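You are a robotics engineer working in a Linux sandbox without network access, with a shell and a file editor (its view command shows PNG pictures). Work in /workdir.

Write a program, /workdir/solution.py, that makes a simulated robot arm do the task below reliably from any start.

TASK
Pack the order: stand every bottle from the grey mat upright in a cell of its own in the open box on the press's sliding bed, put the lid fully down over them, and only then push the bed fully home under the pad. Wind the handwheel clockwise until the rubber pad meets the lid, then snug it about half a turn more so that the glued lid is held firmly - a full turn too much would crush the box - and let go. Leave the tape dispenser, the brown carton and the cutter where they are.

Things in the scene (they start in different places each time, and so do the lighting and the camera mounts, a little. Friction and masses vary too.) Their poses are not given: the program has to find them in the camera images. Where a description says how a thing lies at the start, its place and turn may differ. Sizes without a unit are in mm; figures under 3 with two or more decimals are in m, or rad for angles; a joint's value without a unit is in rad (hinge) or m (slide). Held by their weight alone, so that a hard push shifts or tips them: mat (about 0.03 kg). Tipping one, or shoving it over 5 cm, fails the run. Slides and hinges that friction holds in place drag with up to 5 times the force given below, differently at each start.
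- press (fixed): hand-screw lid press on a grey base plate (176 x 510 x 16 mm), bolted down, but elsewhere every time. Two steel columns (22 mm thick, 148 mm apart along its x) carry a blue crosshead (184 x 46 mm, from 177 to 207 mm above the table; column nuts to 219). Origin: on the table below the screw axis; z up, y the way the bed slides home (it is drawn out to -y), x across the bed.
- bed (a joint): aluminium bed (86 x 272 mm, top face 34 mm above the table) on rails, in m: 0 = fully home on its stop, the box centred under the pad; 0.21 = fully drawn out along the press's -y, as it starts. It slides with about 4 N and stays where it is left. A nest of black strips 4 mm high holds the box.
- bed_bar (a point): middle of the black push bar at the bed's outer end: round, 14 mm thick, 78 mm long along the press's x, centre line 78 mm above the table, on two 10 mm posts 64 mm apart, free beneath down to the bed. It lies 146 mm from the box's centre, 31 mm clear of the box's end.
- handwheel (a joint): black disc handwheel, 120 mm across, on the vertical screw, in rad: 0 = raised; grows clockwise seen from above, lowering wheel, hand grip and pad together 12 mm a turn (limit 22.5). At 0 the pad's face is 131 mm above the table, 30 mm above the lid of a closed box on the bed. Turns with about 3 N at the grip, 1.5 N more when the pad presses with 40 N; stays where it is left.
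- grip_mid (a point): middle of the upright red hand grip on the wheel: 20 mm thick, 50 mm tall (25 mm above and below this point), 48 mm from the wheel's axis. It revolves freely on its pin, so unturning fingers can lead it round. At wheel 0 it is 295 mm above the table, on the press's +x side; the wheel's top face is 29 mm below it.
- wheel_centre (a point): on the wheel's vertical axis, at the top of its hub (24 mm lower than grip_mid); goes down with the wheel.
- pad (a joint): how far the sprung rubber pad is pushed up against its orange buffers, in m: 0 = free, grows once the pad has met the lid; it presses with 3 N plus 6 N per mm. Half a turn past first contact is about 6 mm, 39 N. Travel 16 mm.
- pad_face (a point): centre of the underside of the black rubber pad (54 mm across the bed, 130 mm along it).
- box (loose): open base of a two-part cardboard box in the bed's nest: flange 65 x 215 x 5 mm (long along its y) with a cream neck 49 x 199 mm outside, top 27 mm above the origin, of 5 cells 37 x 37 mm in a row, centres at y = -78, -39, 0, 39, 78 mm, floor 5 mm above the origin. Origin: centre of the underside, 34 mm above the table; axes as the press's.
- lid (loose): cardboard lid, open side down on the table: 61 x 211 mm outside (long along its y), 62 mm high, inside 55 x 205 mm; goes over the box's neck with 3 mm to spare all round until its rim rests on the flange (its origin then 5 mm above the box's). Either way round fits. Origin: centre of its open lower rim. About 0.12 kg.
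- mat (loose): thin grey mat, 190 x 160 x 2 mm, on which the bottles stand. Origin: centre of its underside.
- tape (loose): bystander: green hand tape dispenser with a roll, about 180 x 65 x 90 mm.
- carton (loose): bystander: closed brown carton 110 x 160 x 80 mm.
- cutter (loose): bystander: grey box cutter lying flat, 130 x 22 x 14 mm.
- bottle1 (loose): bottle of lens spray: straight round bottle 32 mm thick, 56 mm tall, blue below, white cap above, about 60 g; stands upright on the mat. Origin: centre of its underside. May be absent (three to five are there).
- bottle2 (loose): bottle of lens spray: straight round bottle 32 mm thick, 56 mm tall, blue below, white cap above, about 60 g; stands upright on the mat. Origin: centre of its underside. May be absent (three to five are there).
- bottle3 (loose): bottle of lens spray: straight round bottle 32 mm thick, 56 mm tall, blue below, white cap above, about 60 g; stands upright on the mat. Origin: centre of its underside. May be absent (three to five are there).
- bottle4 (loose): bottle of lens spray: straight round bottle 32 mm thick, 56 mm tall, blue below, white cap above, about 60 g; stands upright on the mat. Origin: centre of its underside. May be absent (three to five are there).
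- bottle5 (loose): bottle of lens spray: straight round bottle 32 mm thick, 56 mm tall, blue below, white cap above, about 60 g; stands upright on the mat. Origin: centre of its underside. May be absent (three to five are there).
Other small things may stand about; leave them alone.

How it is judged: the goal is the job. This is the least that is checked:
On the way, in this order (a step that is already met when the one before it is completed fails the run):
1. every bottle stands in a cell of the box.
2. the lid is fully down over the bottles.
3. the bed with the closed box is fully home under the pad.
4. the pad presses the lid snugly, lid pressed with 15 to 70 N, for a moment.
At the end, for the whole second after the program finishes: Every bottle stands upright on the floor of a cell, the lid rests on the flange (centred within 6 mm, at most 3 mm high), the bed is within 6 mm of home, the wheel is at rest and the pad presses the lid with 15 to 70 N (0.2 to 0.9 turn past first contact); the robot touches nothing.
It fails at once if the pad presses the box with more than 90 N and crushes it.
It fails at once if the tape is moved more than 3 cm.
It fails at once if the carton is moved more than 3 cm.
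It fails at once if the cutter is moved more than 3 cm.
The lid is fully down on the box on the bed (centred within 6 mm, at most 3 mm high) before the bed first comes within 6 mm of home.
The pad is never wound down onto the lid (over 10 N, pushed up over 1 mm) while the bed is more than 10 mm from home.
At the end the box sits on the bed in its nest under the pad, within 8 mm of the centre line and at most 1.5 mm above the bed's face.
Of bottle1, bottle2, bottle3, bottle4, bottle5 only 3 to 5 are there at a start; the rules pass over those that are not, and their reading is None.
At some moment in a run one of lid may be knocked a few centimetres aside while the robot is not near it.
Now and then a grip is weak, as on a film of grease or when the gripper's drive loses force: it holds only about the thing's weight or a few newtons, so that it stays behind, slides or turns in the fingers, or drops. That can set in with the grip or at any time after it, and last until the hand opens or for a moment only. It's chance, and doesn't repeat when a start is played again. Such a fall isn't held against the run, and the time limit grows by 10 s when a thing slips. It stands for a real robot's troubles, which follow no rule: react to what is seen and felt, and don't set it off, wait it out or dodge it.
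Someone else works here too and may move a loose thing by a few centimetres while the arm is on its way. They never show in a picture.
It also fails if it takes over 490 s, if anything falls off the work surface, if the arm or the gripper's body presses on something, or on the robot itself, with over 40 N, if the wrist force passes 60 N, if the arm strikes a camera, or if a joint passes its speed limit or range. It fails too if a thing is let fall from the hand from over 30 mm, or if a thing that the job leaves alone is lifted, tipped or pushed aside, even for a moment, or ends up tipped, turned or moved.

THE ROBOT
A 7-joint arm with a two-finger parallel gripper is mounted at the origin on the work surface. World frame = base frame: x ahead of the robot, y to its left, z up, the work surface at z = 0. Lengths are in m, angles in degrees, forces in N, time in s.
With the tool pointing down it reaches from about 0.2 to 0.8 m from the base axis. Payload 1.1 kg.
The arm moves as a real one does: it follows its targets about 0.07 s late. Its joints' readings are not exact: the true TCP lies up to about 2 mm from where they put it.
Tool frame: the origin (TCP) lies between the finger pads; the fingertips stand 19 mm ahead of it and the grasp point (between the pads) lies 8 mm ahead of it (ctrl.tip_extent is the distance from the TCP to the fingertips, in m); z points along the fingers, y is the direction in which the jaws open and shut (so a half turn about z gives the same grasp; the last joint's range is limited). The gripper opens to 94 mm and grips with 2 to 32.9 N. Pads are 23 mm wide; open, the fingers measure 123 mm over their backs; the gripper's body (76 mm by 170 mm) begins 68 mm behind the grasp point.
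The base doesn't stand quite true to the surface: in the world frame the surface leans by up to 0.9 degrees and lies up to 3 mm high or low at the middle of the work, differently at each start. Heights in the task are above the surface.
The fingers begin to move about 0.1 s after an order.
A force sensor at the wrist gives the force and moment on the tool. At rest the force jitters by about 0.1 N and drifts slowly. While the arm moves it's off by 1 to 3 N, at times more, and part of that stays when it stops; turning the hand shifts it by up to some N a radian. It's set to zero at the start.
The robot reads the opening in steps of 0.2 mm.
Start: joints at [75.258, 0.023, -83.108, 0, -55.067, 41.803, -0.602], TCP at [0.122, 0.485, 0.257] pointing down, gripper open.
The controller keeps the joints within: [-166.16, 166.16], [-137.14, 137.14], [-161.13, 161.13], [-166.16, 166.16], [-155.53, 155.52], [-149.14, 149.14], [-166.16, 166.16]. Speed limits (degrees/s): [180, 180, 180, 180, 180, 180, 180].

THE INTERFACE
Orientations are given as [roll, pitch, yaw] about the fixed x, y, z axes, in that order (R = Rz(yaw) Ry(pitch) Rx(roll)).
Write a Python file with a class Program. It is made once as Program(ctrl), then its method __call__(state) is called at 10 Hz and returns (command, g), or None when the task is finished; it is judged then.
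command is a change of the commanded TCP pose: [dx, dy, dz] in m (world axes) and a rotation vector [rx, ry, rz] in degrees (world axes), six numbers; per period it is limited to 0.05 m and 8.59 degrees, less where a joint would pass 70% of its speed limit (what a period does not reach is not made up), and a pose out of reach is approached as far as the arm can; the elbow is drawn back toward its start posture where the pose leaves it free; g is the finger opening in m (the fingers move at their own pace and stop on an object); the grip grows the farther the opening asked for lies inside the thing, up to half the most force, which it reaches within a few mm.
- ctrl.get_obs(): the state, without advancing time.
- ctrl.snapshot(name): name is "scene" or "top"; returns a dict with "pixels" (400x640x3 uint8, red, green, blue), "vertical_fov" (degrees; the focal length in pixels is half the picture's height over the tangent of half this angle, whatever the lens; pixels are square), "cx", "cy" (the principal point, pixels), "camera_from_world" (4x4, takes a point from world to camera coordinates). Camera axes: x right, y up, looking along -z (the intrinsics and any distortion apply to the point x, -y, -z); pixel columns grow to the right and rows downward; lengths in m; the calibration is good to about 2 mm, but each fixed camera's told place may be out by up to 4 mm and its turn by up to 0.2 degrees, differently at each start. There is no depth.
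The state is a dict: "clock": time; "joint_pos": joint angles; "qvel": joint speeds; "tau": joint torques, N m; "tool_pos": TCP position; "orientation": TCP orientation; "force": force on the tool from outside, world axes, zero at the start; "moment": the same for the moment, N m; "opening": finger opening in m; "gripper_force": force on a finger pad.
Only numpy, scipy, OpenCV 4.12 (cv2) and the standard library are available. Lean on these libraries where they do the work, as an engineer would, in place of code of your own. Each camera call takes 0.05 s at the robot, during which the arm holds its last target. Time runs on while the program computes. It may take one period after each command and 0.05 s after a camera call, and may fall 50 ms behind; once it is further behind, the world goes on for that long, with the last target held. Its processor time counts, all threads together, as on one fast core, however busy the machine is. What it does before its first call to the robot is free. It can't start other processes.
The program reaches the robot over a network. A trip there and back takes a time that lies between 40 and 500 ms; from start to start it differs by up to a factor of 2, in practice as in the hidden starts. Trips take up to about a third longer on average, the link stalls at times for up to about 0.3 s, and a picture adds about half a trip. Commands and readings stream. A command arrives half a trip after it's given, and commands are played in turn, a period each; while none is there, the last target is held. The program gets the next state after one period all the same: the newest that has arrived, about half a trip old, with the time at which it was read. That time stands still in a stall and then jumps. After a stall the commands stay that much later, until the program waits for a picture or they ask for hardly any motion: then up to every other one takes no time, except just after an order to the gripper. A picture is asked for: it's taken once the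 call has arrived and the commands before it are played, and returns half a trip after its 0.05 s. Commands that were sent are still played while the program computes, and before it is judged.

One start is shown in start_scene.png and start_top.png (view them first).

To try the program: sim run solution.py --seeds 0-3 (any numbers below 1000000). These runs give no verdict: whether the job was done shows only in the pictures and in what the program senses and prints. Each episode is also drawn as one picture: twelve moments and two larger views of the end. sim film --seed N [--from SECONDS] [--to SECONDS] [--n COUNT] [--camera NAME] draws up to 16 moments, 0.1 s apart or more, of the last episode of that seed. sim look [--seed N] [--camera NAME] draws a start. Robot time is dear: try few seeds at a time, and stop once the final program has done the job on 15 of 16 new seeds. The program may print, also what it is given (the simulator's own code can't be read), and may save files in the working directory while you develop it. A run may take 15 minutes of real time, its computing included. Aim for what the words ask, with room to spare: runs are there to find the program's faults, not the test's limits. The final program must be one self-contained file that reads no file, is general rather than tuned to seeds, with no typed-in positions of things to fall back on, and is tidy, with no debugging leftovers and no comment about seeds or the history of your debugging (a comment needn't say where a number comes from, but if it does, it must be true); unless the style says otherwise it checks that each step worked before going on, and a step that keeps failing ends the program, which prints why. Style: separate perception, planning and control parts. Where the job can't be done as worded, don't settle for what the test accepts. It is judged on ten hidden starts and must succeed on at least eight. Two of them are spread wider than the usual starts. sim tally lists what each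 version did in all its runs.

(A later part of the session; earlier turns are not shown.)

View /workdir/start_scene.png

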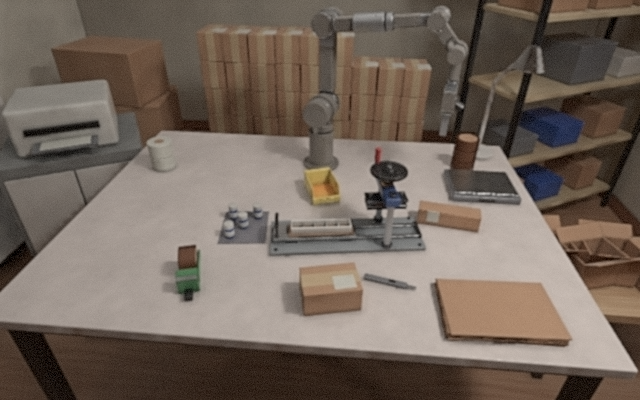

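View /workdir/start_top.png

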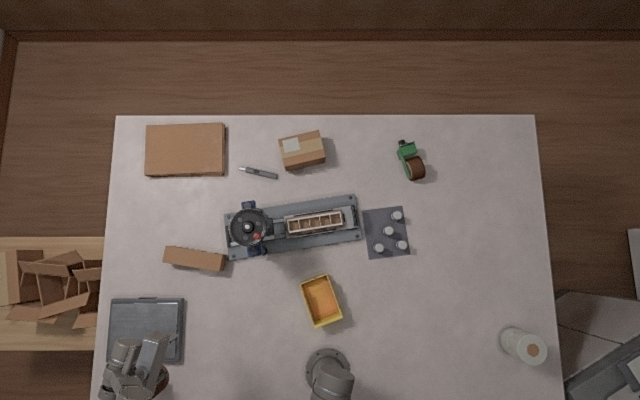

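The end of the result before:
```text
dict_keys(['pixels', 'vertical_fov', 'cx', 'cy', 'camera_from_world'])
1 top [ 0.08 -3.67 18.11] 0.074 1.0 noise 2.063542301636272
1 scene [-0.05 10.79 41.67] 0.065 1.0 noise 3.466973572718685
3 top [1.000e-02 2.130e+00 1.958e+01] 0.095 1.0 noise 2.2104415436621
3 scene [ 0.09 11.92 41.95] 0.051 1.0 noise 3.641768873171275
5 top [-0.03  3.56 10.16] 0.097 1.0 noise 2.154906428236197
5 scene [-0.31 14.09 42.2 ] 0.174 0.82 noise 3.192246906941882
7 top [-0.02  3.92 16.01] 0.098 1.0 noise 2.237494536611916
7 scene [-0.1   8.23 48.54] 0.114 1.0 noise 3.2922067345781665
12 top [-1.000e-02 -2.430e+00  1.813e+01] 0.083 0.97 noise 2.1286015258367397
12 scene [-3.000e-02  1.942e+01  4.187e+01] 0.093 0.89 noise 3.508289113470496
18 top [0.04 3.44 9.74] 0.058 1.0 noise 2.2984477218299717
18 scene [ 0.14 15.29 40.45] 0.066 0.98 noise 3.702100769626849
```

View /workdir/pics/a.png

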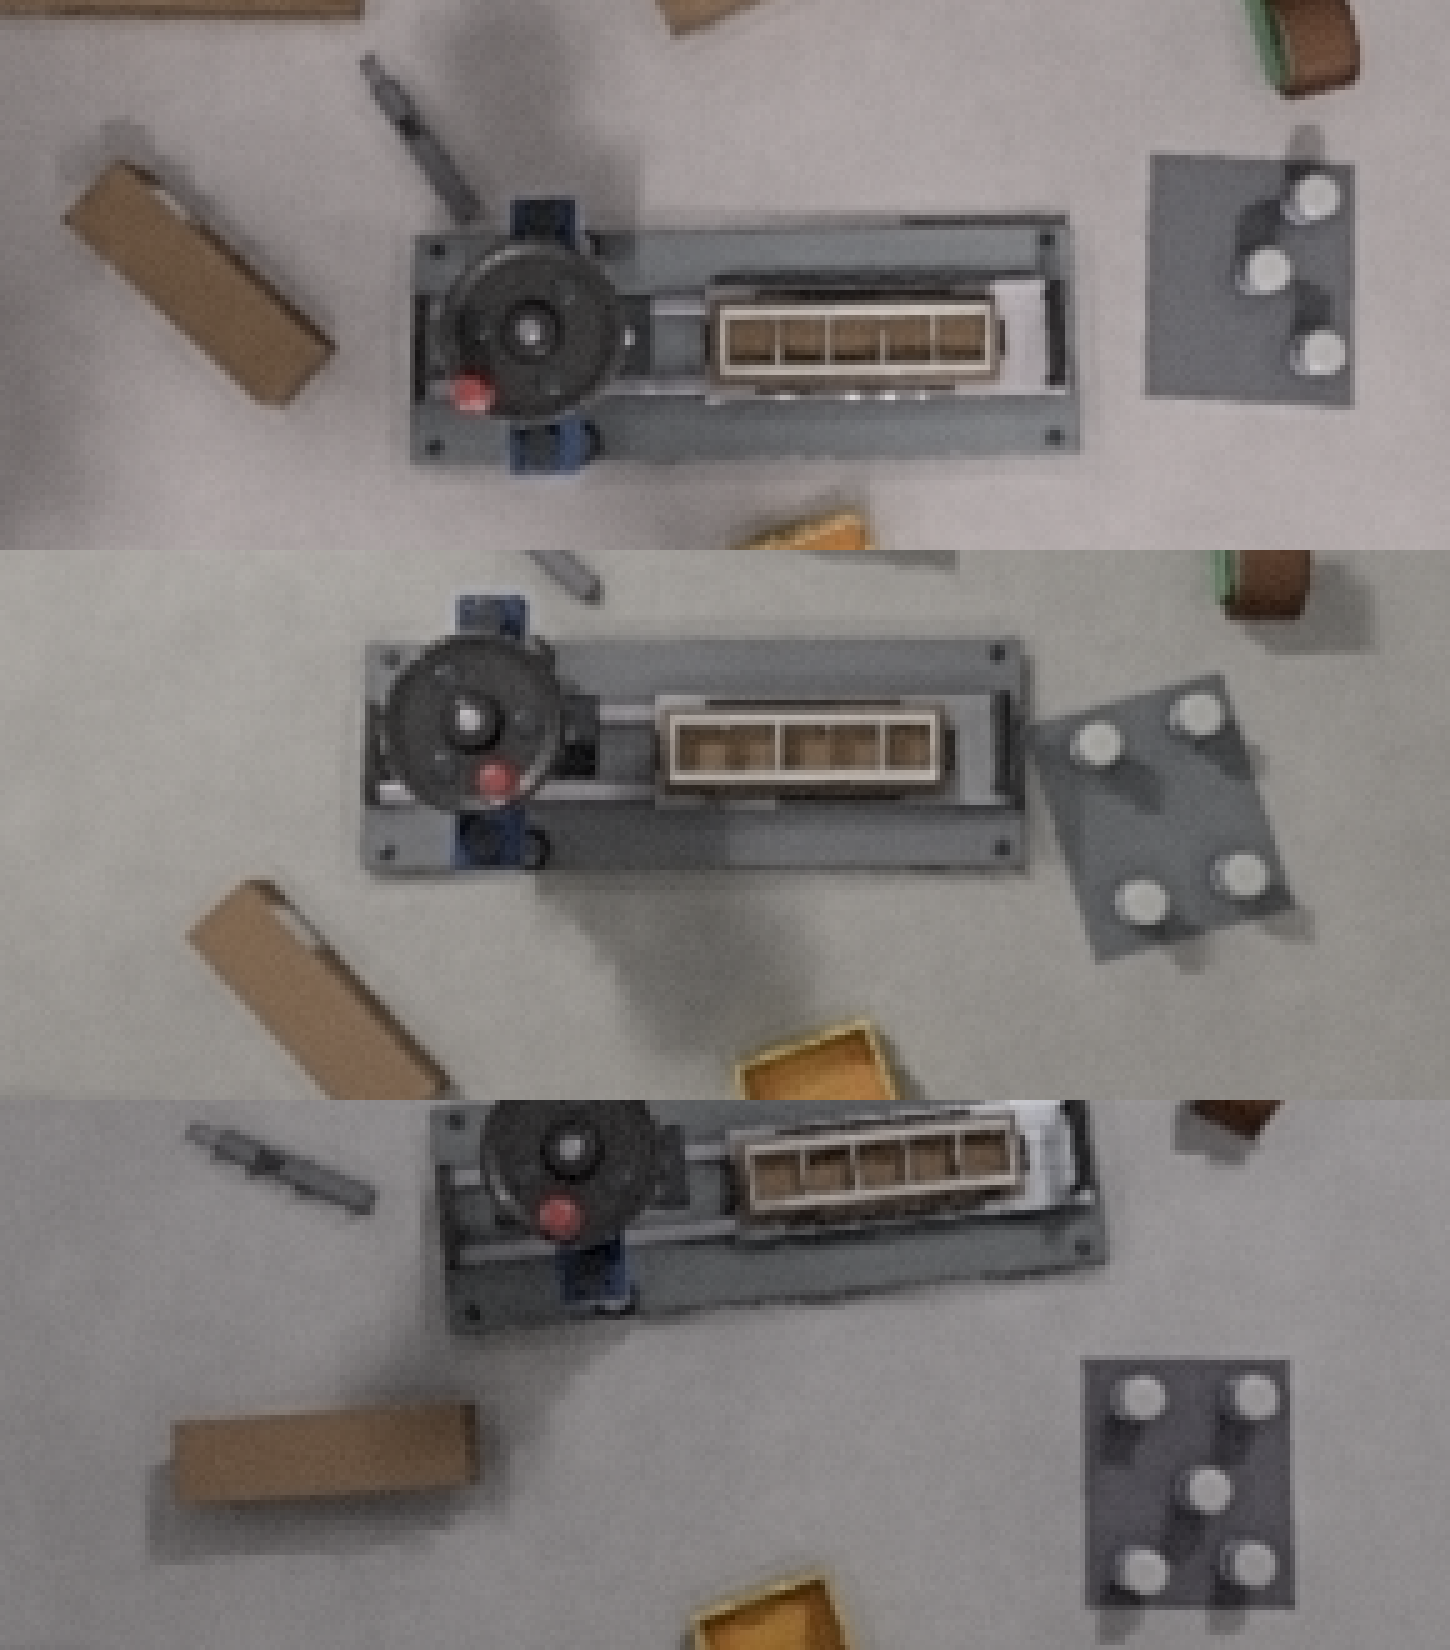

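```bash
cd /workdir; cat > dev/v.py <<'E'
import numpy as np,cv2
from scipy import ndimage as ni, optimize as op
class Cam:
    def __init__(s,shots):
        a=shots[0]; s.img=np.mean([x['pixels'] for x in shots],0).astype(np.float32)
        s.f=200/np.tan(np.radians(a['vertical_fov']/2)); s.c=np.array([a['cx'],a['cy']])
        T=np.diag([1,-1,-1,1.])@a['camera_from_world']; s.R=T[:3,:3]; s.t=T[:3,3]; s.o=-s.R.T@s.t
        s.gray=s.img.mean(2)
    def proj(s,P):
        q=P@s.R.T+s.t; return q[...,:2]/q[...,2:]*s.f+s.c
    def samp(s,im,P):
        u=s.proj(P).astype(np.float32); sh=u.shape[:-1]
        if u.ndim==2:u=u[None]
        r=cv2.remap(im,u[...,0],u[...,1],cv2.INTER_CUBIC); return r.reshape(sh+im.shape[2:])
    def back(s,u,z):
        d=np.r_[(np.array(u)-s.c)/s.f,1]@s.R; return s.o+d*(z-s.o[2])/d[2]
def place(p,P):
    c,s=np.cos(p[2]),np.sin(p[2]); return np.asarray(P)@np.array([[c,s,0],[-s,c,0],[0,0,1]])+[p[0],p[1],0]
def grid(xs,ys,z):
    X,Y=np.meshgrid(xs,ys,indexing='ij'); return np.stack([X,Y,X*0+z],-1)
def ring():
    ys=np.linspace(-.09,.09,60);xs=np.linspace(-.016,.016,12)
    return np.array([(s*.0215,y,.061) for s in(-1,1) for y in ys]+[(x,s*.0965,.061) for s in(-1,1) for x in xs]+[(x,y,.061) for y in(-.0585,-.0195,.0195,.0585) for x in xs])
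def refine(cam,p):
    g=ni.spline_filter(ni.gaussian_filter(cam.gray.astype(float),.6));P=ring()
    f=lambda d:-ni.map_coordinates(g,cam.proj(place(p+d*[.001,.001,.01],P)).T[::-1],prefilter=False).mean()
    r=op.minimize(f,np.zeros(3),method='Nelder-Mead',options=dict(initial_simplex=np.vstack([np.zeros(3),np.eye(3)*1.5]),xatol=.02,fatol=.01))
    return p+r.x*[.001,.001,.01]
def find_box(cam):
    st=.003;xs=np.arange(.15,.9,st);ys=np.arange(-.55,.55,st)
    o=cam.samp(cam.gray,grid(xs,ys,.061)); o=o-cv2.GaussianBlur(o,(0,0),2.5)
    k=np.arange(-37,38)*st;G=grid(k,k,0);best=(-1,)
    for a in np.radians(np.arange(-90,90,3)):
        L=abs(place([0,0,-a],G)); d=np.maximum(L[...,0]-.0215,L[...,1]-.0975)
        t=np.exp(-(d/.0035)**2).astype(np.float32);t-=cv2.GaussianBlur(t,(0,0),2.5)
        _,m,_,l=cv2.minMaxLoc(cv2.matchTemplate(o,t,cv2.TM_CCORR))
        if m>best[0]:best=(m,np.array([xs[l[1]+37],ys[l[0]+37],a]))
    return refine(cam,best[1]),best[0]
E
cat > dev/m3.py <<'E'
import pickle,time,sys
sys.path.insert(0,'dev')
from v import *
A={}
for i in range(20):
    d=pickle.load(open(f'data/s{i}.pkl','rb'));c=Cam(d['top']);t=time.time();p,m=find_box(c);s=Cam(d['scene'])
    P=ring();q=max([p+[dx,dy,0] for dx in np.arange(-.02,.02,.002) for dy in np.arange(-.012,.012,.002)],key=lambda q:s.samp(s.gray,place(q,P)).mean());q=refine(s,q)
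    print(i,p.round(4),np.degrees(p[2]).round(1),round(m),round(time.time()-t,2),((q-p)*[1000,1000,57.3]).round(2))
    for z in(.016,.061):
        A.setdefault(('t',z),[]).append(c.samp(c.img,place(p,grid(np.arange(.11,-.11,-.0005),np.arange(.4,-.25,-.0005),z))))
        A.setdefault(('s',z),[]).append(s.samp(s.img,place(q,grid(np.arange(.11,-.11,-.0005),np.arange(.4,-.25,-.0005),z))))
o=[]
for k,v in A.items():
    m=np.ascontiguousarray(np.clip(np.mean(v,0)*1.4,0,255).astype(np.uint8)[...,::-1])
    for x in range(0,1300,100):cv2.line(m,(x,0),(x,12),(0,0,255));cv2.putText(m,str(400-x//2),(x,24),0,.4,(0,0,255))
    for y in range(20,440,100):cv2.line(m,(0,y),(12,y),(0,0,255))
    o.append(m)
cv2.imwrite('pics/a.png',np.vstack(o))
E
python3 dev/m3.py
```

View /workdir/pics/a.png

```text
0 [ 0.4337 -0.0202 -0.1758] -10.1 8503 0.09 [-20.51  -0.84   1.46]
1 [0.5794 0.083  0.1617] 9.3 10535 0.08 [ 8.51 -7.06  0.34]
2 [ 0.446  -0.0067 -0.1471] -8.4 7371 0.08 [-2.3   4.18  2.49]
3 [0.4679 0.0039 0.0288] 1.7 10922 0.08 [-10.87  -2.22  -0.53]
4 [ 0.4949 -0.0329 -0.146 ] -8.4 7892 0.08 [-0.35 -3.14  1.85]
5 [0.5472 0.0514 0.028 ] 1.6 9702 0.08 [ 7.9   2.34 -0.61]
6 [ 0.5649  0.0578 -0.0422] -2.4 8731 0.08 [-0.23  0.27  0.13]
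7 [ 0.629  -0.0318 -0.0365] -2.1 8929 0.08 [-1.12  2.64  1.25]
8 [0.5646 0.0428 0.0775] 4.4 9141 0.08 [ 6.21  0.89 -0.54]
9 [ 0.662  -0.0058  0.0994] 5.7 8504 0.08 [-4.14  0.96  0.54]
10 [ 0.5385  0.0118 -0.13  ] -7.4 8251 0.08 [1.51 3.84 0.82]
11 [ 0.4425  0.0365 -0.0256] -1.5 7932 0.08 [ 8.92 -1.68 -0.56]
12 [ 0.6316  0.0102 -0.0509] -2.9 9413 0.08 [ 5.06 -2.74 -0.39]
13 [0.6424 0.0416 0.1177] 6.7 6553 0.08 [-2.63 -0.99  0.51]
14 [ 0.6462 -0.0315  0.1327] 7.6 8059 0.08 [ 4.17 -1.69 -0.45]
15 [ 0.5295 -0.0244 -0.166 ] -9.5 7715 0.08 [-41.09   5.58   0.31]
16 [ 0.4866 -0.037   0.1553] 8.9 8847 0.08 [ 2.24  8.77 -0.35]
17 [ 0.6299 -0.0341 -0.047 ] -2.7 8336 0.08 [-105.02   13.27   15.51]
18 [ 0.539  -0.1326  0.0829] 4.8 9428 0.08 [ 4.18  2.83 -0.54]
19 [ 0.5796 -0.0012  0.0981] 5.6 8424 0.08 [-7.08 -3.41  0.63]
```

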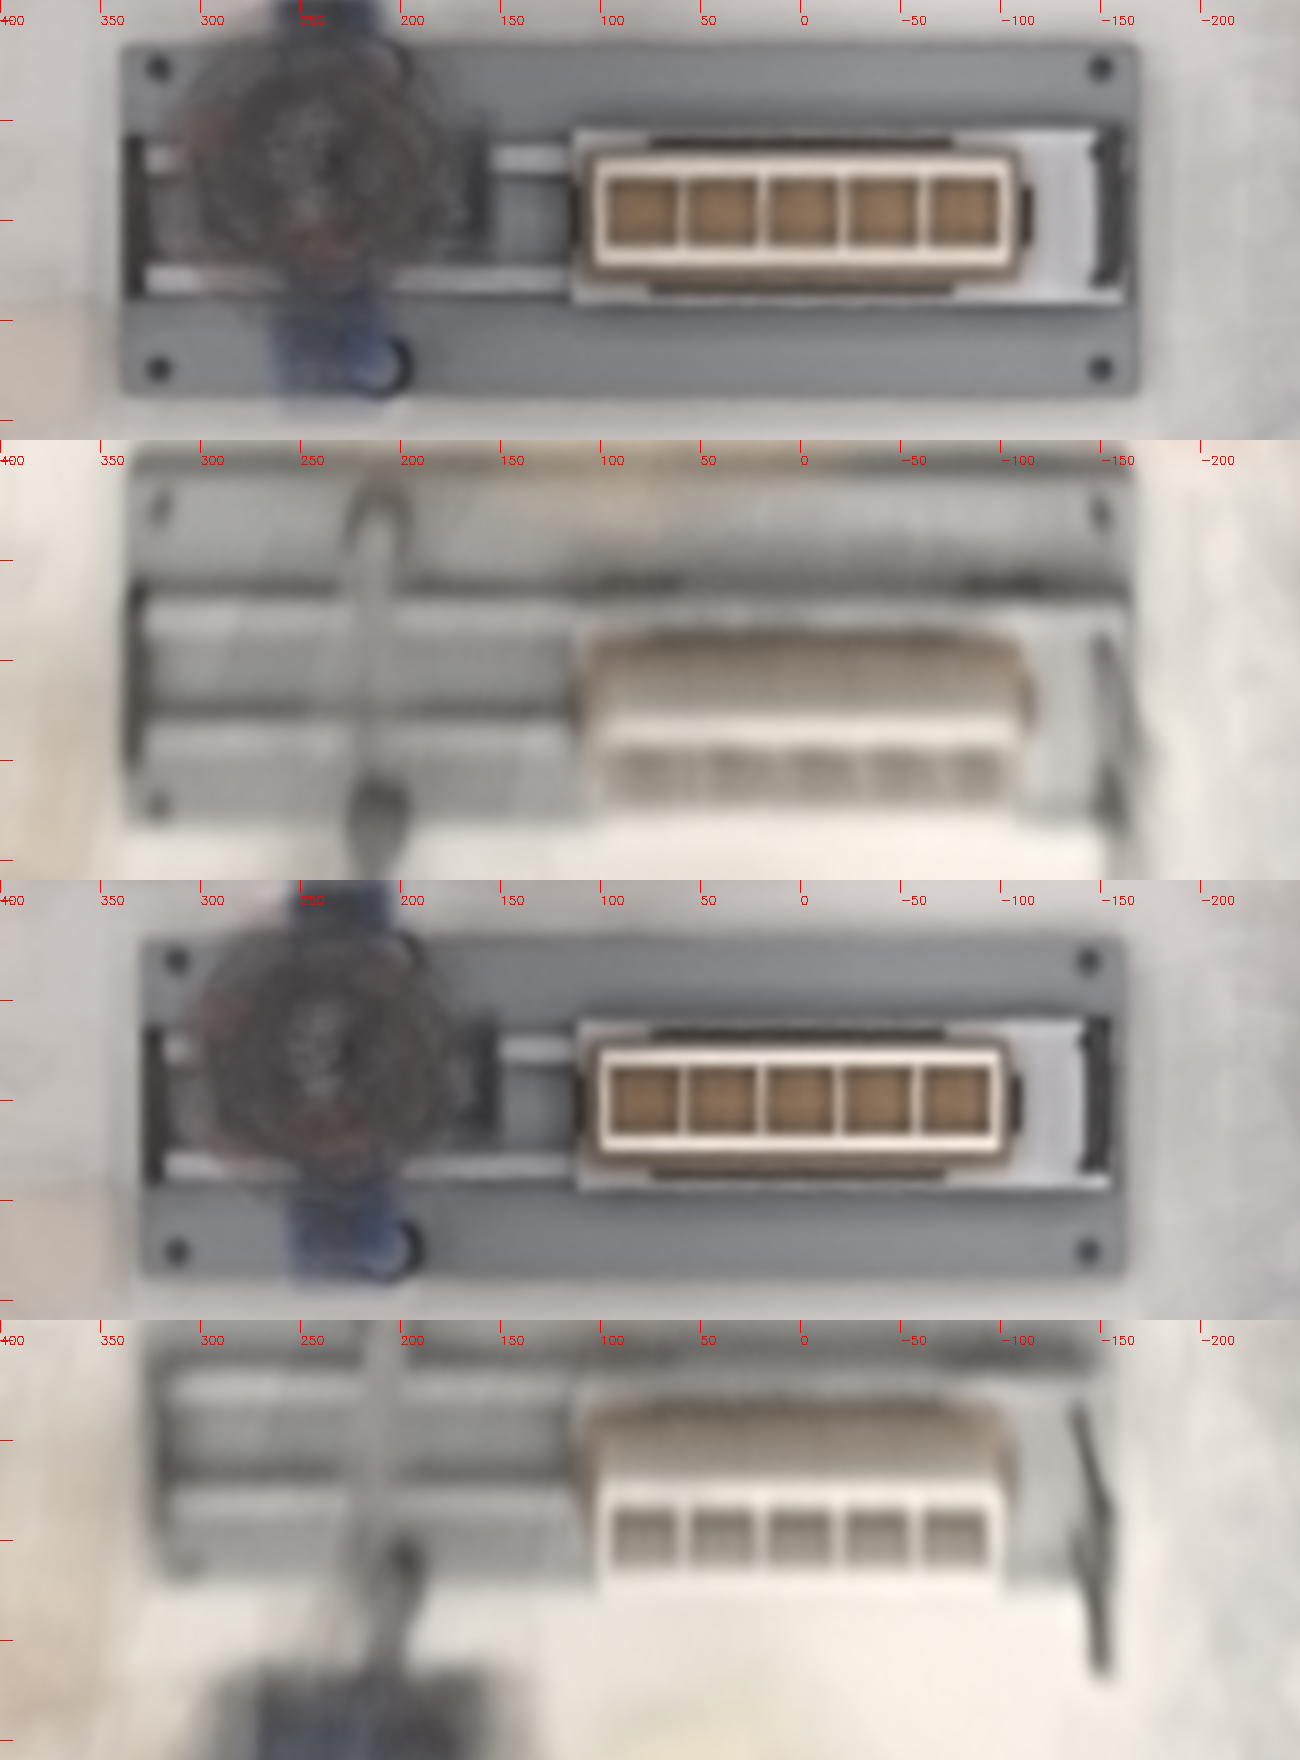

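```bash
cd /workdir; cat dev/v.py > dev/e1.py; cat >> dev/e1.py <<'E'
import pickle
from scipy.spatial.transform import Rotation as Ro
def down(y): return Ro.from_euler('xyz',[180,0,y],degrees=True)
class Program:
    def __init__(s,c): s.c=c;s.gen=None;s.log=[];s.tag='';s.pics=[]
    def __call__(s,st):
        s.st=st
        if s.gen is None:
            s.p=st['tool_pos'].copy();s.R=Ro.from_euler('xyz',st['orientation'],degrees=True);s.g=.094;s.gen=s.run()
        r=next(s.gen,None); s.log.append((s.tag,s.p.copy(),s.g,st))
        if r is None: pickle.dump((s.log,s.pics),open('/workdir/data/e1.pkl','wb'))
        return r
    def step(s,p,R=None):
        R=R if R is not None else s.R
        c=np.r_[p-s.p,(R*s.R.inv()).as_rotvec(degrees=True)];s.p=np.array(p);s.R=R
        yield c,s.g
    def wait(s,n):
        for i in range(n): yield from s.step(s.p)
    def move(s,p,R=None,v=.2):
        R=R if R is not None else s.R;p=np.array(p);p0=s.p;R0=s.R;rv=(R*R0.inv()).as_rotvec()
        n=int(max(np.linalg.norm(p-p0)/v,np.linalg.norm(rv)/.9)*10)+3
        for i in range(1,n+1):
            u=i/n;u=u*u*(3-2*u);yield from s.step(p0+(p-p0)*u,Ro.from_rotvec(rv*u)*R0)
    def touch(s,d,v,th):
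        yield from s.wait(10);f0=s.st['force'];p0=s.p
        for i in range(120):
            yield from s.step(s.p+np.array(d)*v*.1)
            if np.linalg.norm(s.st['force']-f0)>th:break
        yield from s.wait(12)
        for i in range(20): yield from s.step(s.p-np.array(d)*v*.1)
        yield from s.move(p0)
    def pic(s): s.pics.append((s.st,s.c.snapshot('top'),s.c.snapshot('scene')))
    def run(s):
        b,_=find_box(Cam([s.c.snapshot('top')]));a=np.degrees(b[2]);W=lambda *P:place(b,P)
        ex=W(1,0,0)-W(0,0,0);ey=W(0,1,0)-W(0,0,0)
        s.tag='go';yield from s.move([.3,.3,.4]);yield from s.move([.5,-.2,.4],down(180));yield from s.move([.72,-.1,.35]);yield from s.wait(10);s.pic()
        s.g=0;yield from s.wait(20);s.pic()
        yield from s.move(s.p,down(a-90));yield from s.wait(10);s.pic()
        yield from s.move(W(-.068,-.05,.15),down(a+180));yield from s.move(W(-.07,-.05,.016+.019+.012))
        s.tag='z';yield from s.touch([0,0,-1],.003,6);s.pic()
        s.tag='go';yield from s.move(W(-.07,-.05,.13));yield from s.move(W(-.065,-.146,.13));yield from s.move(W(-.065,-.146,.088))
        s.tag='x';yield from s.touch(ex,.003,6)
        s.tag='go';yield from s.move(W(-.065,-.146,.13));s.g=.094;yield from s.move(W(0,-.146,.13),down(a-90));yield from s.move(W(0,-.146,.088),v=.02);yield from s.wait(10)
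        s.tag='pinch'
        for i in range(40): s.g-=.0005;yield from s.wait(1)
        yield from s.wait(10);s.pic();s.g=.094;yield from s.wait(10)
        s.tag='go';yield from s.move(W(0,-.146,.15));yield from s.wait(10)
E
sim run dev/e1.py --seeds 3; cat > dev/p1.py <<'E'
import pickle,sys
sys.path.insert(0,'dev')
from v import *
np.set_printoptions(precision=2,suppress=True,linewidth=200)
log,pics=pickle.load(open('data/e1.pkl','rb'))
for i,(t,p,g,s) in enumerate(log):
    if i%(6 if t=='go' else 3)==0: print(i,t,'%.2f'%s['clock'],p*1e3,(s['tool_pos']-p)*1e3,s['force'],s['moment'],'%.1f %.1f %.1f'%(g*1e3,s['opening']*1e3,s['gripper_force']))
rows=[]
for st,a,b in pics:
    r=[];print(st['joint_pos'],st['orientation'])
    for x in(a,b):
        c=Cam([x]);u=c.proj(st['tool_pos']+[0,0,.1]);r.append(cv2.resize(cv2.getRectSubPix(x['pixels'],(130,170),tuple(u)),None,fx=3,fy=3,interpolation=cv2.INTER_CUBIC))
    rows.append(np.vstack(r))
cv2.imwrite('pics/a.png',np.hstack(rows)[...,::-1])
E
python3 dev/p1.py; python3 -c "import matplotlib"
```

View /workdir/pics/a.png

```text
seed 3: ran (63.58 s)
  peaks (forces smoothed over 0.04 s; joint_speed as a share of its limit): {'wrist_N': 20.23, 'joint_speed': 0.41}; upsets: ['lid knocked at 39.0 s']
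seed 3 drawn, picture: /workdir/pics/film_21_3.png
1 run
0 go 0.00 [123.78 482.62 258.09] [-1.78  1.84 -1.43] [0. 0. 0.] [-0.   -0.   -0.01] 94.0 94.0 0.0
6 go 1.21 [187.69 416.39 309.56] [-65.68  68.07 -52.57] [-0.21 -0.11 -0.3 ] [ 0.    0.01 -0.  ] 94.0 94.0 0.0
12 go 1.78 [275.07 325.83 379.93] [-119.35  124.93  -93.92] [ 0.06 -0.13 -0.85] [0.01 0.01 0.  ] 94.0 94.0 0.0
18 go 2.40 [302.72 293.19 400.  ] [-56.77  60.39 -44.87] [-0.17 -1.16  1.87] [-0.01 -0.01  0.  ] 94.0 94.0 0.0
24 go 2.99 [337.26 206.84 400.  ] [-37.93  92.52   2.32] [ 0.06 -0.25 -0.48] [-0.01 -0.01  0.  ] 94.0 94.0 0.0
30 go 3.55 [394.83  62.93 400.  ] [-76.27 192.7    1.02] [-1.19  1.71 -0.07] [ 0.01  0.01 -0.  ] 94.0 94.0 0.0
36 go 4.17 [454.17 -85.42 400.  ] [-83.91 210.02   1.33] [ 1.27  0.39 -0.97] [ 0. -0. -0.] 94.0 94.0 0.0
42 go 4.80 [ 494.02 -185.05  400.  ] [-63.82 150.83  -0.29] [-0.05  0.03 -3.03] [-0.   -0.01 -0.01] 94.0 94.0 0.0
48 go 5.38 [ 522.88 -189.6   394.8 ] [-44.48  34.94   4.94] [ 1.29 -0.58  0.26] [-0.02  0.01 -0.01] 94.0 94.0 0.0
54 go 5.98 [ 642.56 -135.2   367.6 ] [-141.45  -65.16   33.06] [-0.41 -0.07 -0.43] [0.01 0.03 0.01] 94.0 94.0 0.0
60 go 6.61 [ 720. -100.  350.] [-122.59  -57.87   28.23] [ 0.82 -0.07  1.19] [ 0.01  0.01 -0.  ] 94.0 94.0 0.0
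66 go 7.18 [ 720. -100.  350.] [-14.14  -8.37   2.2 ] [ 0.03 -0.37 -0.54] [ 0.02 -0.01 -0.  ] 94.0 94.0 0.0
72 go 9.68 [ 720. -100.  350.] [0.13 0.37 0.85] [-0.06 -0.49 -0.61] [-0.  0.  0.] 0.0 94.0 0.0
78 go 10.25 [ 720. -100.  350.] [0.17 0.34 0.91] [-0.14 -0.65 -0.42] [0.01 0.01 0.01] 0.0 92.5 0.0
84 go 10.85 [ 720. -100.  350.] [0.11 0.35 0.85] [-0.14 -0.47 -0.61] [-0.  0. -0.] 0.0 0.4 0.0
90 go 11.39 [ 720. -100.  350.] [0.13 0.35 0.82] [-0.31 -0.53 -0.45] [-0.    0.02  0.01] 0.0 0.4 0.0
96 go 13.80 [ 720. -100.  350.] [0.13 0.35 0.82] [-0.38 -0.45 -0.6 ] [-0.    0.01  0.  ] 0.0 0.4 0.0
102 go 14.36 [ 720. -100.  350.] [0.31 0.32 1.06] [ 0.07 -0.59 -0.46] [-0.01  0.01 -0.  ] 0.0 0.4 0.0
108 go 14.91 [ 720. -100.  350.] [0.17 0.79 0.63] [-0.53 -0.89 -0.74] [-0.01  0.   -0.  ] 0.0 0.4 0.0
114 go 15.54 [ 720. -100.  350.] [-0.01  0.95  0.76] [ 0.63 -0.32 -0.58] [-0.01  0.01  0.  ] 0.0 0.4 0.0
120 go 16.18 [ 720. -100.  350.] [-0.12  0.96  0.97] [-0.1  -0.53 -0.57] [-0.01  0.   -0.01] 0.0 0.4 0.0
126 go 18.68 [668.29 -78.51 306.8 ] [ 51.89 -20.55  44.98] [ 0.06 -0.44 -0.54] [-0.01  0.   -0.  ] 0.0 0.4 0.0
132 go 19.27 [564.88 -35.53 220.4 ] [135.88 -60.49 109.91] [-0.44 -0.79  0.99] [-0.04 -0.01  0.  ] 0.0 0.4 0.0
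138 go 19.81 [487.32  -3.29 155.6 ] [131.16 -58.25 107.3 ] [ 3.55 -2.9   1.42] [-0. -0.  0.] 0.0 0.4 0.0
144 go 20.48 [479.62  -0.53  98.5 ] [ 30.55 -14.22  74.35] [-0.31 -0.7   0.61] [ 0.    0.02 -0.  ] 0.0 0.4 0.0
150 z 21.05 [478.62  -0.56  47.  ] [ 3.23 -0.33 95.57] [-0.67 -0.03 -0.22] [0.   0.01 0.  ] 0.0 0.4 0.0
153 z 21.34 [478.62  -0.56  47.  ] [ 0.65  0.98 42.64] [-0.78  0.2  -1.8 ] [0.   0.02 0.01] 0.0 0.4 0.0
156 z 21.61 [478.62  -0.56  47.  ] [-0.97  1.06  3.15] [-0.62 -0.4  -0.81] [-0.    0.01  0.01] 0.0 0.4 0.0
159 z 21.95 [478.62  -0.56  46.7 ] [0.33 0.49 0.19] [-0.02 -0.36 -0.05] [ 0.  0. -0.] 0.0 0.4 0.0
162 z 22.24 [478.62  -0.56  45.8 ] [-1.05  0.5   0.77] [-0.06 -0.44 -0.4 ] [0.   0.01 0.01] 0.0 0.4 0.0
165 z 22.56 [478.62  -0.56  44.9 ] [-0.2   0.49  2.88] [ 0.07 -0.5  -0.2 ] [0.   0.01 0.  ] 0.0 0.4 0.0
168 z 22.78 [478.62  -0.56  44.  ] [-0.06  0.5   3.31] [ 0.18 -0.45 -0.22] [0.   0.01 0.02] 0.0 0.4 0.0
171 z 23.16 [478.62  -0.56  43.1 ] [0.1  0.11 3.28] [ 0.33 -0.42 -0.35] [ 0.01 -0.    0.  ] 0.0 0.4 0.0
174 z 23.45 [478.62  -0.56  42.2 ] [0.12 0.11 3.34] [ 0.33 -0.22 -0.5 ] [0.01 0.   0.01] 0.0 0.4 0.0
177 z 23.78 [478.62  -0.56  41.3 ] [0.14 0.1  3.25] [ 0.17 -0.23 -0.47] [ 0.    0.01 -0.01] 0.0 0.4 0.0
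180 z 24.07 [478.62  -0.56  40.4 ] [0.15 0.12 3.31] [ 0.24 -0.09 -0.37] [ 0.    0.01 -0.  ] 0.0 0.4 0.0
183 z 24.38 [478.62  -0.56  39.5 ] [0.2  0.11 3.29] [-0.05  0.09 -0.21] [0.01 0.01 0.01] 0.0 0.4 0.0
186 z 24.60 [478.62  -0.56  38.6 ] [0.27 0.11 3.6 ] [ 0.1  -0.26 -0.04] [0.   0.01 0.01] 0.0 0.4 0.0
189 z 24.93 [478.62  -0.56  37.7 ] [0.37 0.1  3.62] [-0.04 -0.2  -0.41] [ 0.    0.01 -0.  ] 0.0 0.4 0.0
192 z 25.22 [478.62  -0.56  36.8 ] [0.53 0.1  3.77] [ 0.19  0.01 -0.47] [ 0.    0.01 -0.  ] 0.0 0.4 0.0
195 z 25.51 [478.62  -0.56  35.9 ] [0.68 0.12 3.93] [-0.1  -0.29 -0.19] [0.   0.01 0.  ] 0.0 0.4 0.0
198 z 25.81 [478.62  -0.56  35.  ] [0.92 0.52 4.11] [ 0.12 -0.16 -0.2 ] [0.01 0.02 0.01] 0.0 0.4 0.0
201 z 26.18 [478.62  -0.56  34.1 ] [1.19 0.52 4.08] [ 0.46 -0.07 -0.26] [-0.    0.01 -0.  ] 0.0 0.4 0.0
204 z 26.39 [478.62  -0.56  33.2 ] [1.28 0.53 4.24] [ 0.11 -0.34 -0.54] [0.   0.01 0.01] 0.0 0.4 0.0
207 z 26.70 [478.62  -0.56  32.3 ] [0.05 0.54 3.31] [ 0.05 -0.2  -0.34] [-0.   -0.    0.02] 0.0 0.4 0.0
210 z 27.05 [478.62  -0.56  31.4 ] [-0.24  0.54  3.07] [ 0.33 -0.48 -0.35] [-0.01  0.   -0.01] 0.0 0.4 0.0
213 z 27.33 [478.62  -0.56  30.5 ] [-0.41  0.54  3.11] [ 0.05 -0.64 -0.59] [0.01 0.   0.01] 0.0 0.4 0.0
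216 z 27.60 [478.62  -0.56  29.6 ] [-0.56  0.54  3.21] [ 0.11 -0.68 -0.87] [-0.    0.01  0.01] 0.0 0.4 0.0
219 z 27.91 [478.62  -0.56  28.7 ] [0.04 0.55 3.18] [ 0.2  -0.69 -0.74] [-0.    0.01  0.  ] 0.0 0.4 0.0
222 z 28.23 [478.62  -0.56  27.8 ] [0.01 0.54 3.74] [-2.14 -0.99  4.78] [-0.    0.36 -0.  ] 0.0 0.4 2.8
225 z 28.57 [478.62  -0.56  27.8 ] [0.03 0.54 3.7 ] [-3.59 -0.73 10.58] [0.01 0.63 0.01] 0.0 0.4 5.6
228 z 28.77 [478.62  -0.56  27.8 ] [0.02 0.54 3.68] [-4.72 -0.71 17.46] [0.02 0.81 0.01] 0.0 0.4 9.0
231 z 29.13 [478.62  -0.56  27.8 ] [0.02 0.52 3.67] [-5.54 -0.58 18.22] [0.02 0.93 0.01] 0.0 0.4 9.4
234 z 29.48 [478.62  -0.56  27.8 ] [0.03 0.54 3.67] [-6.2  -0.59 18.81] [ 0.04  1.07 -0.  ] 0.0 0.4 9.7
237 z 29.77 [478.62  -0.56  28.7 ] [0.03 0.52 2.78] [-6.1  -0.57 18.72] [0.03 1.07 0.  ] 0.0 0.4 9.7
240 z 30.07 [478.62  -0.56  29.6 ] [0.02 0.52 1.86] [-6.07 -0.6  18.87] [ 0.04  1.07 -0.  ] 0.0 0.4 9.7
243 z 30.38 [478.62  -0.56  30.5 ] [0.02 0.54 0.97] [-6.1  -0.56 18.74] [ 0.03  1.07 -0.  ] 0.0 0.4 9.7
246 z 30.53 [478.62  -0.56  31.4 ] [0.02 0.54 0.06] [-6.15 -0.64 18.88] [0.04 1.07 0.  ] 0.0 0.4 9.7
249 z 30.93 [478.62  -0.56  32.3 ] [ 0.03  0.55 -0.84] [-6.17 -0.57 18.83] [ 0.04  1.06 -0.01] 0.0 0.4 9.7
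252 z 31.25 [478.62  -0.56  33.2 ] [ 0.02  0.54 -1.73] [-6.19 -0.54 18.87] [0.04 1.07 0.01] 0.0 0.4 9.7
255 z 31.55 [478.62  -0.56  37.22] [ 0.05  0.53 -5.74] [-6.03 -0.43 18.84] [ 0.04  1.08 -0.  ] 0.0 0.4 9.7
258 go 31.86 [478.62  -0.56  51.6 ] [  0.03   0.54 -20.14] [-5.08 -0.52 18.37] [ 0.02  0.89 -0.  ] 0.0 0.4 9.4
264 go 34.20 [478.62  -0.56 130.  ] [  0.14   0.52 -82.17] [ 0.18 -0.26 -0.23] [-0.    0.01  0.02] 0.0 0.4 0.0
270 go 34.93 [485.88 -91.07 130.  ] [ -6.36  91.05 -16.34] [ 0.63 -0.61  0.99] [-0.    0.    0.01] 0.0 0.4 0.0
276 go 35.55 [486.3  -96.38  88.  ] [-4.17 41.3  45.99] [-0.76  0.8   0.66] [-0.02  0.01  0.  ] 0.0 0.4 0.0
279 x 35.83 [486.3  -96.38  88.  ] [-0.38  2.01 44.71] [ 0.3  -1.1   0.37] [-0.04 -0.   -0.  ] 0.0 0.4 0.0
282 x 36.13 [486.3  -96.38  88.  ] [ 2.19 -0.14 20.35] [ 0.22  0.21 -0.32] [0.   0.03 0.01] 0.0 0.4 0.0
285 x 36.44 [486.3  -96.38  88.  ] [-0.18  0.37  0.16] [-0.17 -0.29 -0.29] [ 0.01  0.02 -0.  ] 0.0 0.4 0.0
288 x 36.73 [486.9  -96.37  88.  ] [-0.81 -0.43  0.17] [ 0.02 -0.3  -0.16] [ 0.    0.02 -0.  ] 0.0 0.4 0.0
291 x 36.95 [487.8  -96.34  88.  ] [-1.66 -0.5   0.19] [ 0.03 -0.28 -0.31] [0.   0.01 0.01] 0.0 0.4 0.0
294 x 37.33 [488.7  -96.31  88.  ] [-2.45 -0.04  0.16] [ 0.05 -0.41  0.01] [-0.    0.01  0.01] 0.0 0.4 0.0
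297 x 37.62 [489.6  -96.29  88.  ] [-3.35 -0.07  0.17] [ 0.12 -0.46 -0.07] [ 0.01  0.02 -0.  ] 0.0 0.4 0.0
300 x 37.92 [490.5  -96.26  88.  ] [-3.94 -0.15  0.41] [ 0.51 -0.28 -0.38] [-0.01  0.01  0.  ] 0.0 0.4 0.0
303 x 38.25 [491.4  -96.24  88.  ] [-2.61 -0.63  0.77] [-0.08 -0.66  0.04] [-0.01  0.02  0.01] 0.0 0.4 0.0
306 x 38.48 [492.3  -96.21  88.  ] [-2.58 -0.87  0.82] [ 0.05 -0.74 -0.17] [-0.   -0.    0.01] 0.0 0.4 0.0
309 x 38.83 [493.2  -96.19  88.  ] [-2.39 -0.09  0.82] [-0.18 -0.63 -0.42] [ 0.01 -0.    0.01] 0.0 0.4 0.0
312 x 39.11 [494.1  -96.16  88.  ] [-2.38  0.36  0.83] [-0.07 -0.37  0.  ] [0.   0.01 0.01] 0.0 0.4 0.0
315 x 39.38 [495.   -96.14  88.  ] [-2.47  0.33  0.83] [ 0.13 -0.18 -0.15] [ 0.01  0.01 -0.  ] 0.0 0.4 0.0
318 x 39.74 [495.9  -96.11  88.  ] [-2.31  0.32  0.83] [-0.14 -0.42  0.1 ] [-0.    0.01  0.01] 0.0 0.4 0.0
321 x 39.98 [496.8  -96.09  88.  ] [-2.51  0.31  0.83] [-0.06 -0.54  0.08] [0.   0.01 0.  ] 0.0 0.4 0.0
324 x 40.35 [497.7  -96.06  88.  ] [-2.28  0.34  0.82] [-0.26 -0.6  -0.29] [0.01 0.02 0.  ] 0.0 0.4 0.0
327 x 40.63 [498.6  -96.04  88.  ] [-2.34  0.34  0.82] [-0.33 -0.61 -0.18] [ 0.    0.01 -0.  ] 0.0 0.4 0.0
330 x 40.92 [499.5  -96.01  88.  ] [-2.35  0.34  0.83] [-0.23 -0.32 -0.25] [ 0.    0.01 -0.  ] 0.0 0.4 0.0
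333 x 41.23 [500.4  -95.99  88.  ] [-2.33  0.32  0.83] [-0.09 -0.54 -0.13] [0.01 0.01 0.01] 0.0 0.4 0.0
336 x 41.54 [501.3  -95.96  88.  ] [-2.3   0.34  0.82] [-0.22 -0.25 -0.55] [0.   0.01 0.01] 0.0 0.4 0.0
339 x 41.80 [502.2  -95.94  88.  ] [-2.43  0.33  0.83] [ 0.01 -0.58 -0.34] [-0.01  0.    0.  ] 0.0 0.4 0.0
342 x 42.14 [503.09 -95.91  88.  ] [-2.3   0.34  0.82] [-0.13 -0.64 -0.44] [-0.    0.01  0.01] 0.0 0.4 0.0
345 x 42.34 [503.99 -95.89  88.  ] [-2.61  0.33  0.82] [-0.24 -0.55 -0.52] [-0.    0.02  0.  ] 0.0 0.4 0.0
348 x 42.74 [504.89 -95.86  88.  ] [-3.02  0.34  0.78] [-2.58 -0.91  1.34] [-0.11  0.48  0.02] 0.0 0.4 1.3
351 x 43.04 [505.19 -95.85  88.  ] [-3.22  0.33  0.75] [-6.44 -2.02  3.87] [-0.24  1.13  0.03] 0.0 0.4 3.1
354 x 43.32 [505.19 -95.85  88.  ] [-3.15  0.33  0.74] [-8.36 -2.22  5.77] [-0.32  1.48  0.05] 0.0 0.4 4.1
357 x 43.52 [505.19 -95.85  88.  ] [-3.09  0.33  0.77] [-9.81 -2.64  7.04] [-0.37  1.75  0.06] 0.0 0.4 4.8
360 x 43.93 [505.19 -95.85  88.  ] [-3.07  0.34  0.75] [-10.94  -2.78   7.71] [-0.39  1.92  0.06] 0.0 0.4 5.3
363 x 44.25 [504.59 -95.87  88.  ] [-2.47  0.35  0.75] [-11.01  -2.74   7.72] [-0.39  1.91  0.06] 0.0 0.4 5.3
366 x 44.51 [503.69 -95.9   88.  ] [-1.57  0.39  0.76] [-10.88  -2.9    7.74] [-0.38  1.92  0.06] 0.0 0.4 5.3
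369 x 44.81 [502.79 -95.92  88.  ] [-0.67  0.39  0.76] [-10.72  -2.81   7.64] [-0.39  1.92  0.06] 0.0 0.4 5.3
372 x 45.12 [501.9  -95.95  88.  ] [0.24 0.41 0.77] [-10.92  -2.81   7.77] [-0.38  1.92  0.08] 0.0 0.4 5.3
375 x 45.38 [501.   -95.97  88.  ] [1.13 0.46 0.76] [-10.87  -2.66   7.64] [-0.39  1.92  0.07] 0.0 0.4 5.3
378 x 45.70 [500.1 -96.   88. ] [2.03 0.47 0.76] [-11.03  -2.83   7.7 ] [-0.39  1.92  0.07] 0.0 0.4 5.3
381 x 46.00 [499.2  -96.02  88.  ] [2.92 0.5  0.76] [-9.86 -2.91  7.43] [-0.41  1.76  0.05] 0.0 0.4 4.9
384 x 46.33 [486.3  -96.38  88.  ] [15.76  0.88  0.76] [-8.19 -3.07  5.47] [-0.47  1.46  0.04] 0.0 0.4 4.0
390 go 46.94 [486.77 -96.37 130.  ] [ 12.03   1.69 -41.37] [ 0.48 -0.41 -0.42] [-0.01 -0.02 -0.  ] 94.0 0.4 0.0
396 go 47.53 [504.61 -95.87 130.  ] [-18.24   0.18  -4.64] [ 0.1  -0.14 -0.83] [0.   0.01 0.  ] 94.0 0.4 0.0
402 go 48.00 [532.97 -95.08 130.  ] [-42.3   -1.7    4.48] [-0.01 -0.43 -1.6 ] [ 0.01  0.   -0.01] 94.0 57.8 0.0
408 go 48.75 [550.8  -94.58 130.  ] [-29.37  -6.21   4.46] [-0.29 -0.29 -0.24] [-0.  0. -0.] 94.0 94.0 0.0
414 go 49.33 [551.28 -94.57 125.29] [-6.81 -5.87  9.27] [ 0.17 -0.26  0.41] [-0.01 -0.   -0.  ] 94.0 94.0 0.0
420 go 49.95 [551.28 -94.57 111.62] [-0.1  -0.18 18.63] [ 0.38 -0.38 -0.66] [ 0.   -0.02 -0.  ] 94.0 94.0 0.0
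426 go 50.44 [551.28 -94.57  96.63] [ 0.83  0.31 24.04] [-0.24 -0.29  0.08] [ 0.01  0.01 -0.  ] 94.0 94.0 0.0
432 go 51.05 [551.28 -94.57  88.21] [ 0.14  0.43 16.06] [ 0.09 -0.18 -0.18] [-0.    0.01  0.  ] 94.0 94.0 0.0
438 go 51.67 [551.28 -94.57  88.  ] [0.09 0.42 3.37] [-0.25 -0.38 -0.81] [-0.    0.01  0.  ] 94.0 94.0 0.0
444 pinch 52.31 [551.28 -94.57  88.  ] [0.12 0.42 0.74] [-0.16  0.01 -0.31] [-0.   -0.01 -0.01] 93.5 94.0 0.0
447 pinch 52.56 [551.28 -94.57  88.  ] [0.17 0.41 0.76] [-0.24  0.13 -0.42] [ 0.  0. -0.] 92.0 94.0 0.0
450 pinch 52.83 [551.28 -94.57  88.  ] [0.19 0.43 0.75] [-0.12 -0.03 -0.36] [-0.01  0.01 -0.01] 90.5 94.0 0.0
453 pinch 53.19 [551.28 -94.57  88.  ] [0.22 0.4  0.75] [-0.15 -0.08 -0.43] [0.   0.   0.01] 89.0 93.1 0.0
456 pinch 53.50 [551.28 -94.57  88.  ] [0.24 0.39 0.74] [-0.24  0.02 -0.53] [-0.01 -0.    0.  ] 87.5 91.7 0.0
459 pinch 53.85 [551.28 -94.57  88.  ] [0.26 0.39 0.75] [-0.19 -0.07 -0.45] [ 0.    0.01 -0.  ] 86.0 89.9 0.0
462 pinch 54.03 [551.28 -94.57  88.  ] [0.28 0.38 0.75] [-0.2  -0.09 -0.52] [0. 0. 0.] 84.5 89.1 0.0
465 pinch 54.43 [551.28 -94.57  88.  ] [0.32 0.39 0.76] [-0.14 -0.11 -0.47] [ 0.01  0.01 -0.  ] 83.0 87.1 0.0
468 pinch 54.74 [551.28 -94.57  88.  ] [-0.05  0.45  0.68] [-0.07 -0.18 -0.22] [-0.01 -0.   -0.01] 81.5 85.5 0.0
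471 pinch 55.02 [551.28 -94.57  88.  ] [-0.06  0.46  0.68] [-0.3  -0.12 -0.32] [-0.01  0.01 -0.01] 80.0 84.1 0.0
474 pinch 55.29 [551.28 -94.57  88.  ] [-0.07  0.45  0.67] [-0.22 -0.08 -0.19] [-0.01 -0.    0.01] 78.5 82.8 0.0
477 pinch 55.63 [551.28 -94.57  88.  ] [-0.22  0.47  0.14] [-0.27 -0.06 -0.23] [-0.01  0.01  0.  ] 77.0 81.2 0.0
480 pinch 55.92 [551.28 -94.57  88.  ] [ 0.09  0.47 -0.02] [ 1.35  0.82 -1.12] [ 0.12 -0.2   0.02] 75.5 79.6 0.6
483 pinch 56.19 [551.28 -94.57  88.  ] [ 0.69  0.48 -0.06] [ 4.05  0.54 -4.01] [ 0.12 -0.64  0.02] 74.0 78.2 2.0
486 pinch 56.51 [551.28 -94.57  88.  ] [ 0.8   0.47 -0.06] [ 4.83  0.77 -4.95] [ 0.17 -0.61  0.05] 74.0 77.8 16.4
489 pinch 56.83 [551.28 -94.57  88.  ] [ 0.79  0.48 -0.08] [ 4.87  0.76 -4.93] [ 0.18 -0.62  0.08] 74.0 77.8 16.4
492 pinch 57.15 [551.28 -94.57  88.  ] [ 0.79  0.46 -0.06] [ 5.65  0.74 -5.62] [ 0.14 -0.79  0.11] 74.0 77.8 16.4
495 pinch 59.22 [551.28 -94.57  88.  ] [ 0.79  0.48 -0.06] [ 5.54  0.75 -5.51] [ 0.13 -0.79  0.12] 94.0 77.8 16.4
498 pinch 59.53 [551.28 -94.57  88.  ] [ 0.77  0.48 -0.07] [ 5.49  0.68 -5.58] [ 0.15 -0.8   0.12] 94.0 77.8 16.4
501 pinch 59.81 [551.28 -94.57  88.  ] [-1.9   0.85 -0.27] [-0.44 -0.21 -0.77] [-0.01  0.05  0.01] 94.0 87.3 0.0
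504 go 60.11 [551.28 -94.57  92.59] [-2.02  0.91 -4.88] [-0.11 -0.25 -0.55] [-0.02 -0.   -0.01] 94.0 94.0 0.0
510 go 60.72 [551.28 -94.57 150.  ] [ -1.79   0.86 -62.06] [-0.22 -0.38 -0.79] [-0.01  0.02 -0.01] 94.0 94.0 0.0
516 go 61.28 [551.28 -94.57 150.  ] [ 1.1   0.35 -0.73] [ 0.07 -0.3   1.  ] [-0.   -0.01 -0.01] 94.0 94.0 0.0
[ -8.34  42.39 -24.95   0.01 -34.88  77.66  -8.29] [-179.99    0.12  179.95]
[ -8.3   41.43 -26.75   0.01 -32.66  79.06  -8.29] [-179.99    0.1   179.99]
[ -8.29  41.34 -27.     0.11 -32.02  79.67 -99.9 ] [179.99   0.1  -88.35]
[  -0.65    6.52 -104.72    0.02  -45.27   23.42   -2.25] [ 179.98    0.07 -178.4 ]
[ -10.29   15.14  -87.9     0.13  -45.28   31.59 -101.94] [-179.88    0.1   -88.39]
Traceback (most recent call last):
  File "<string>", line 1, in <module>
    import matplotlib
ModuleNotFoundError: No module named 'matplotlib'
```

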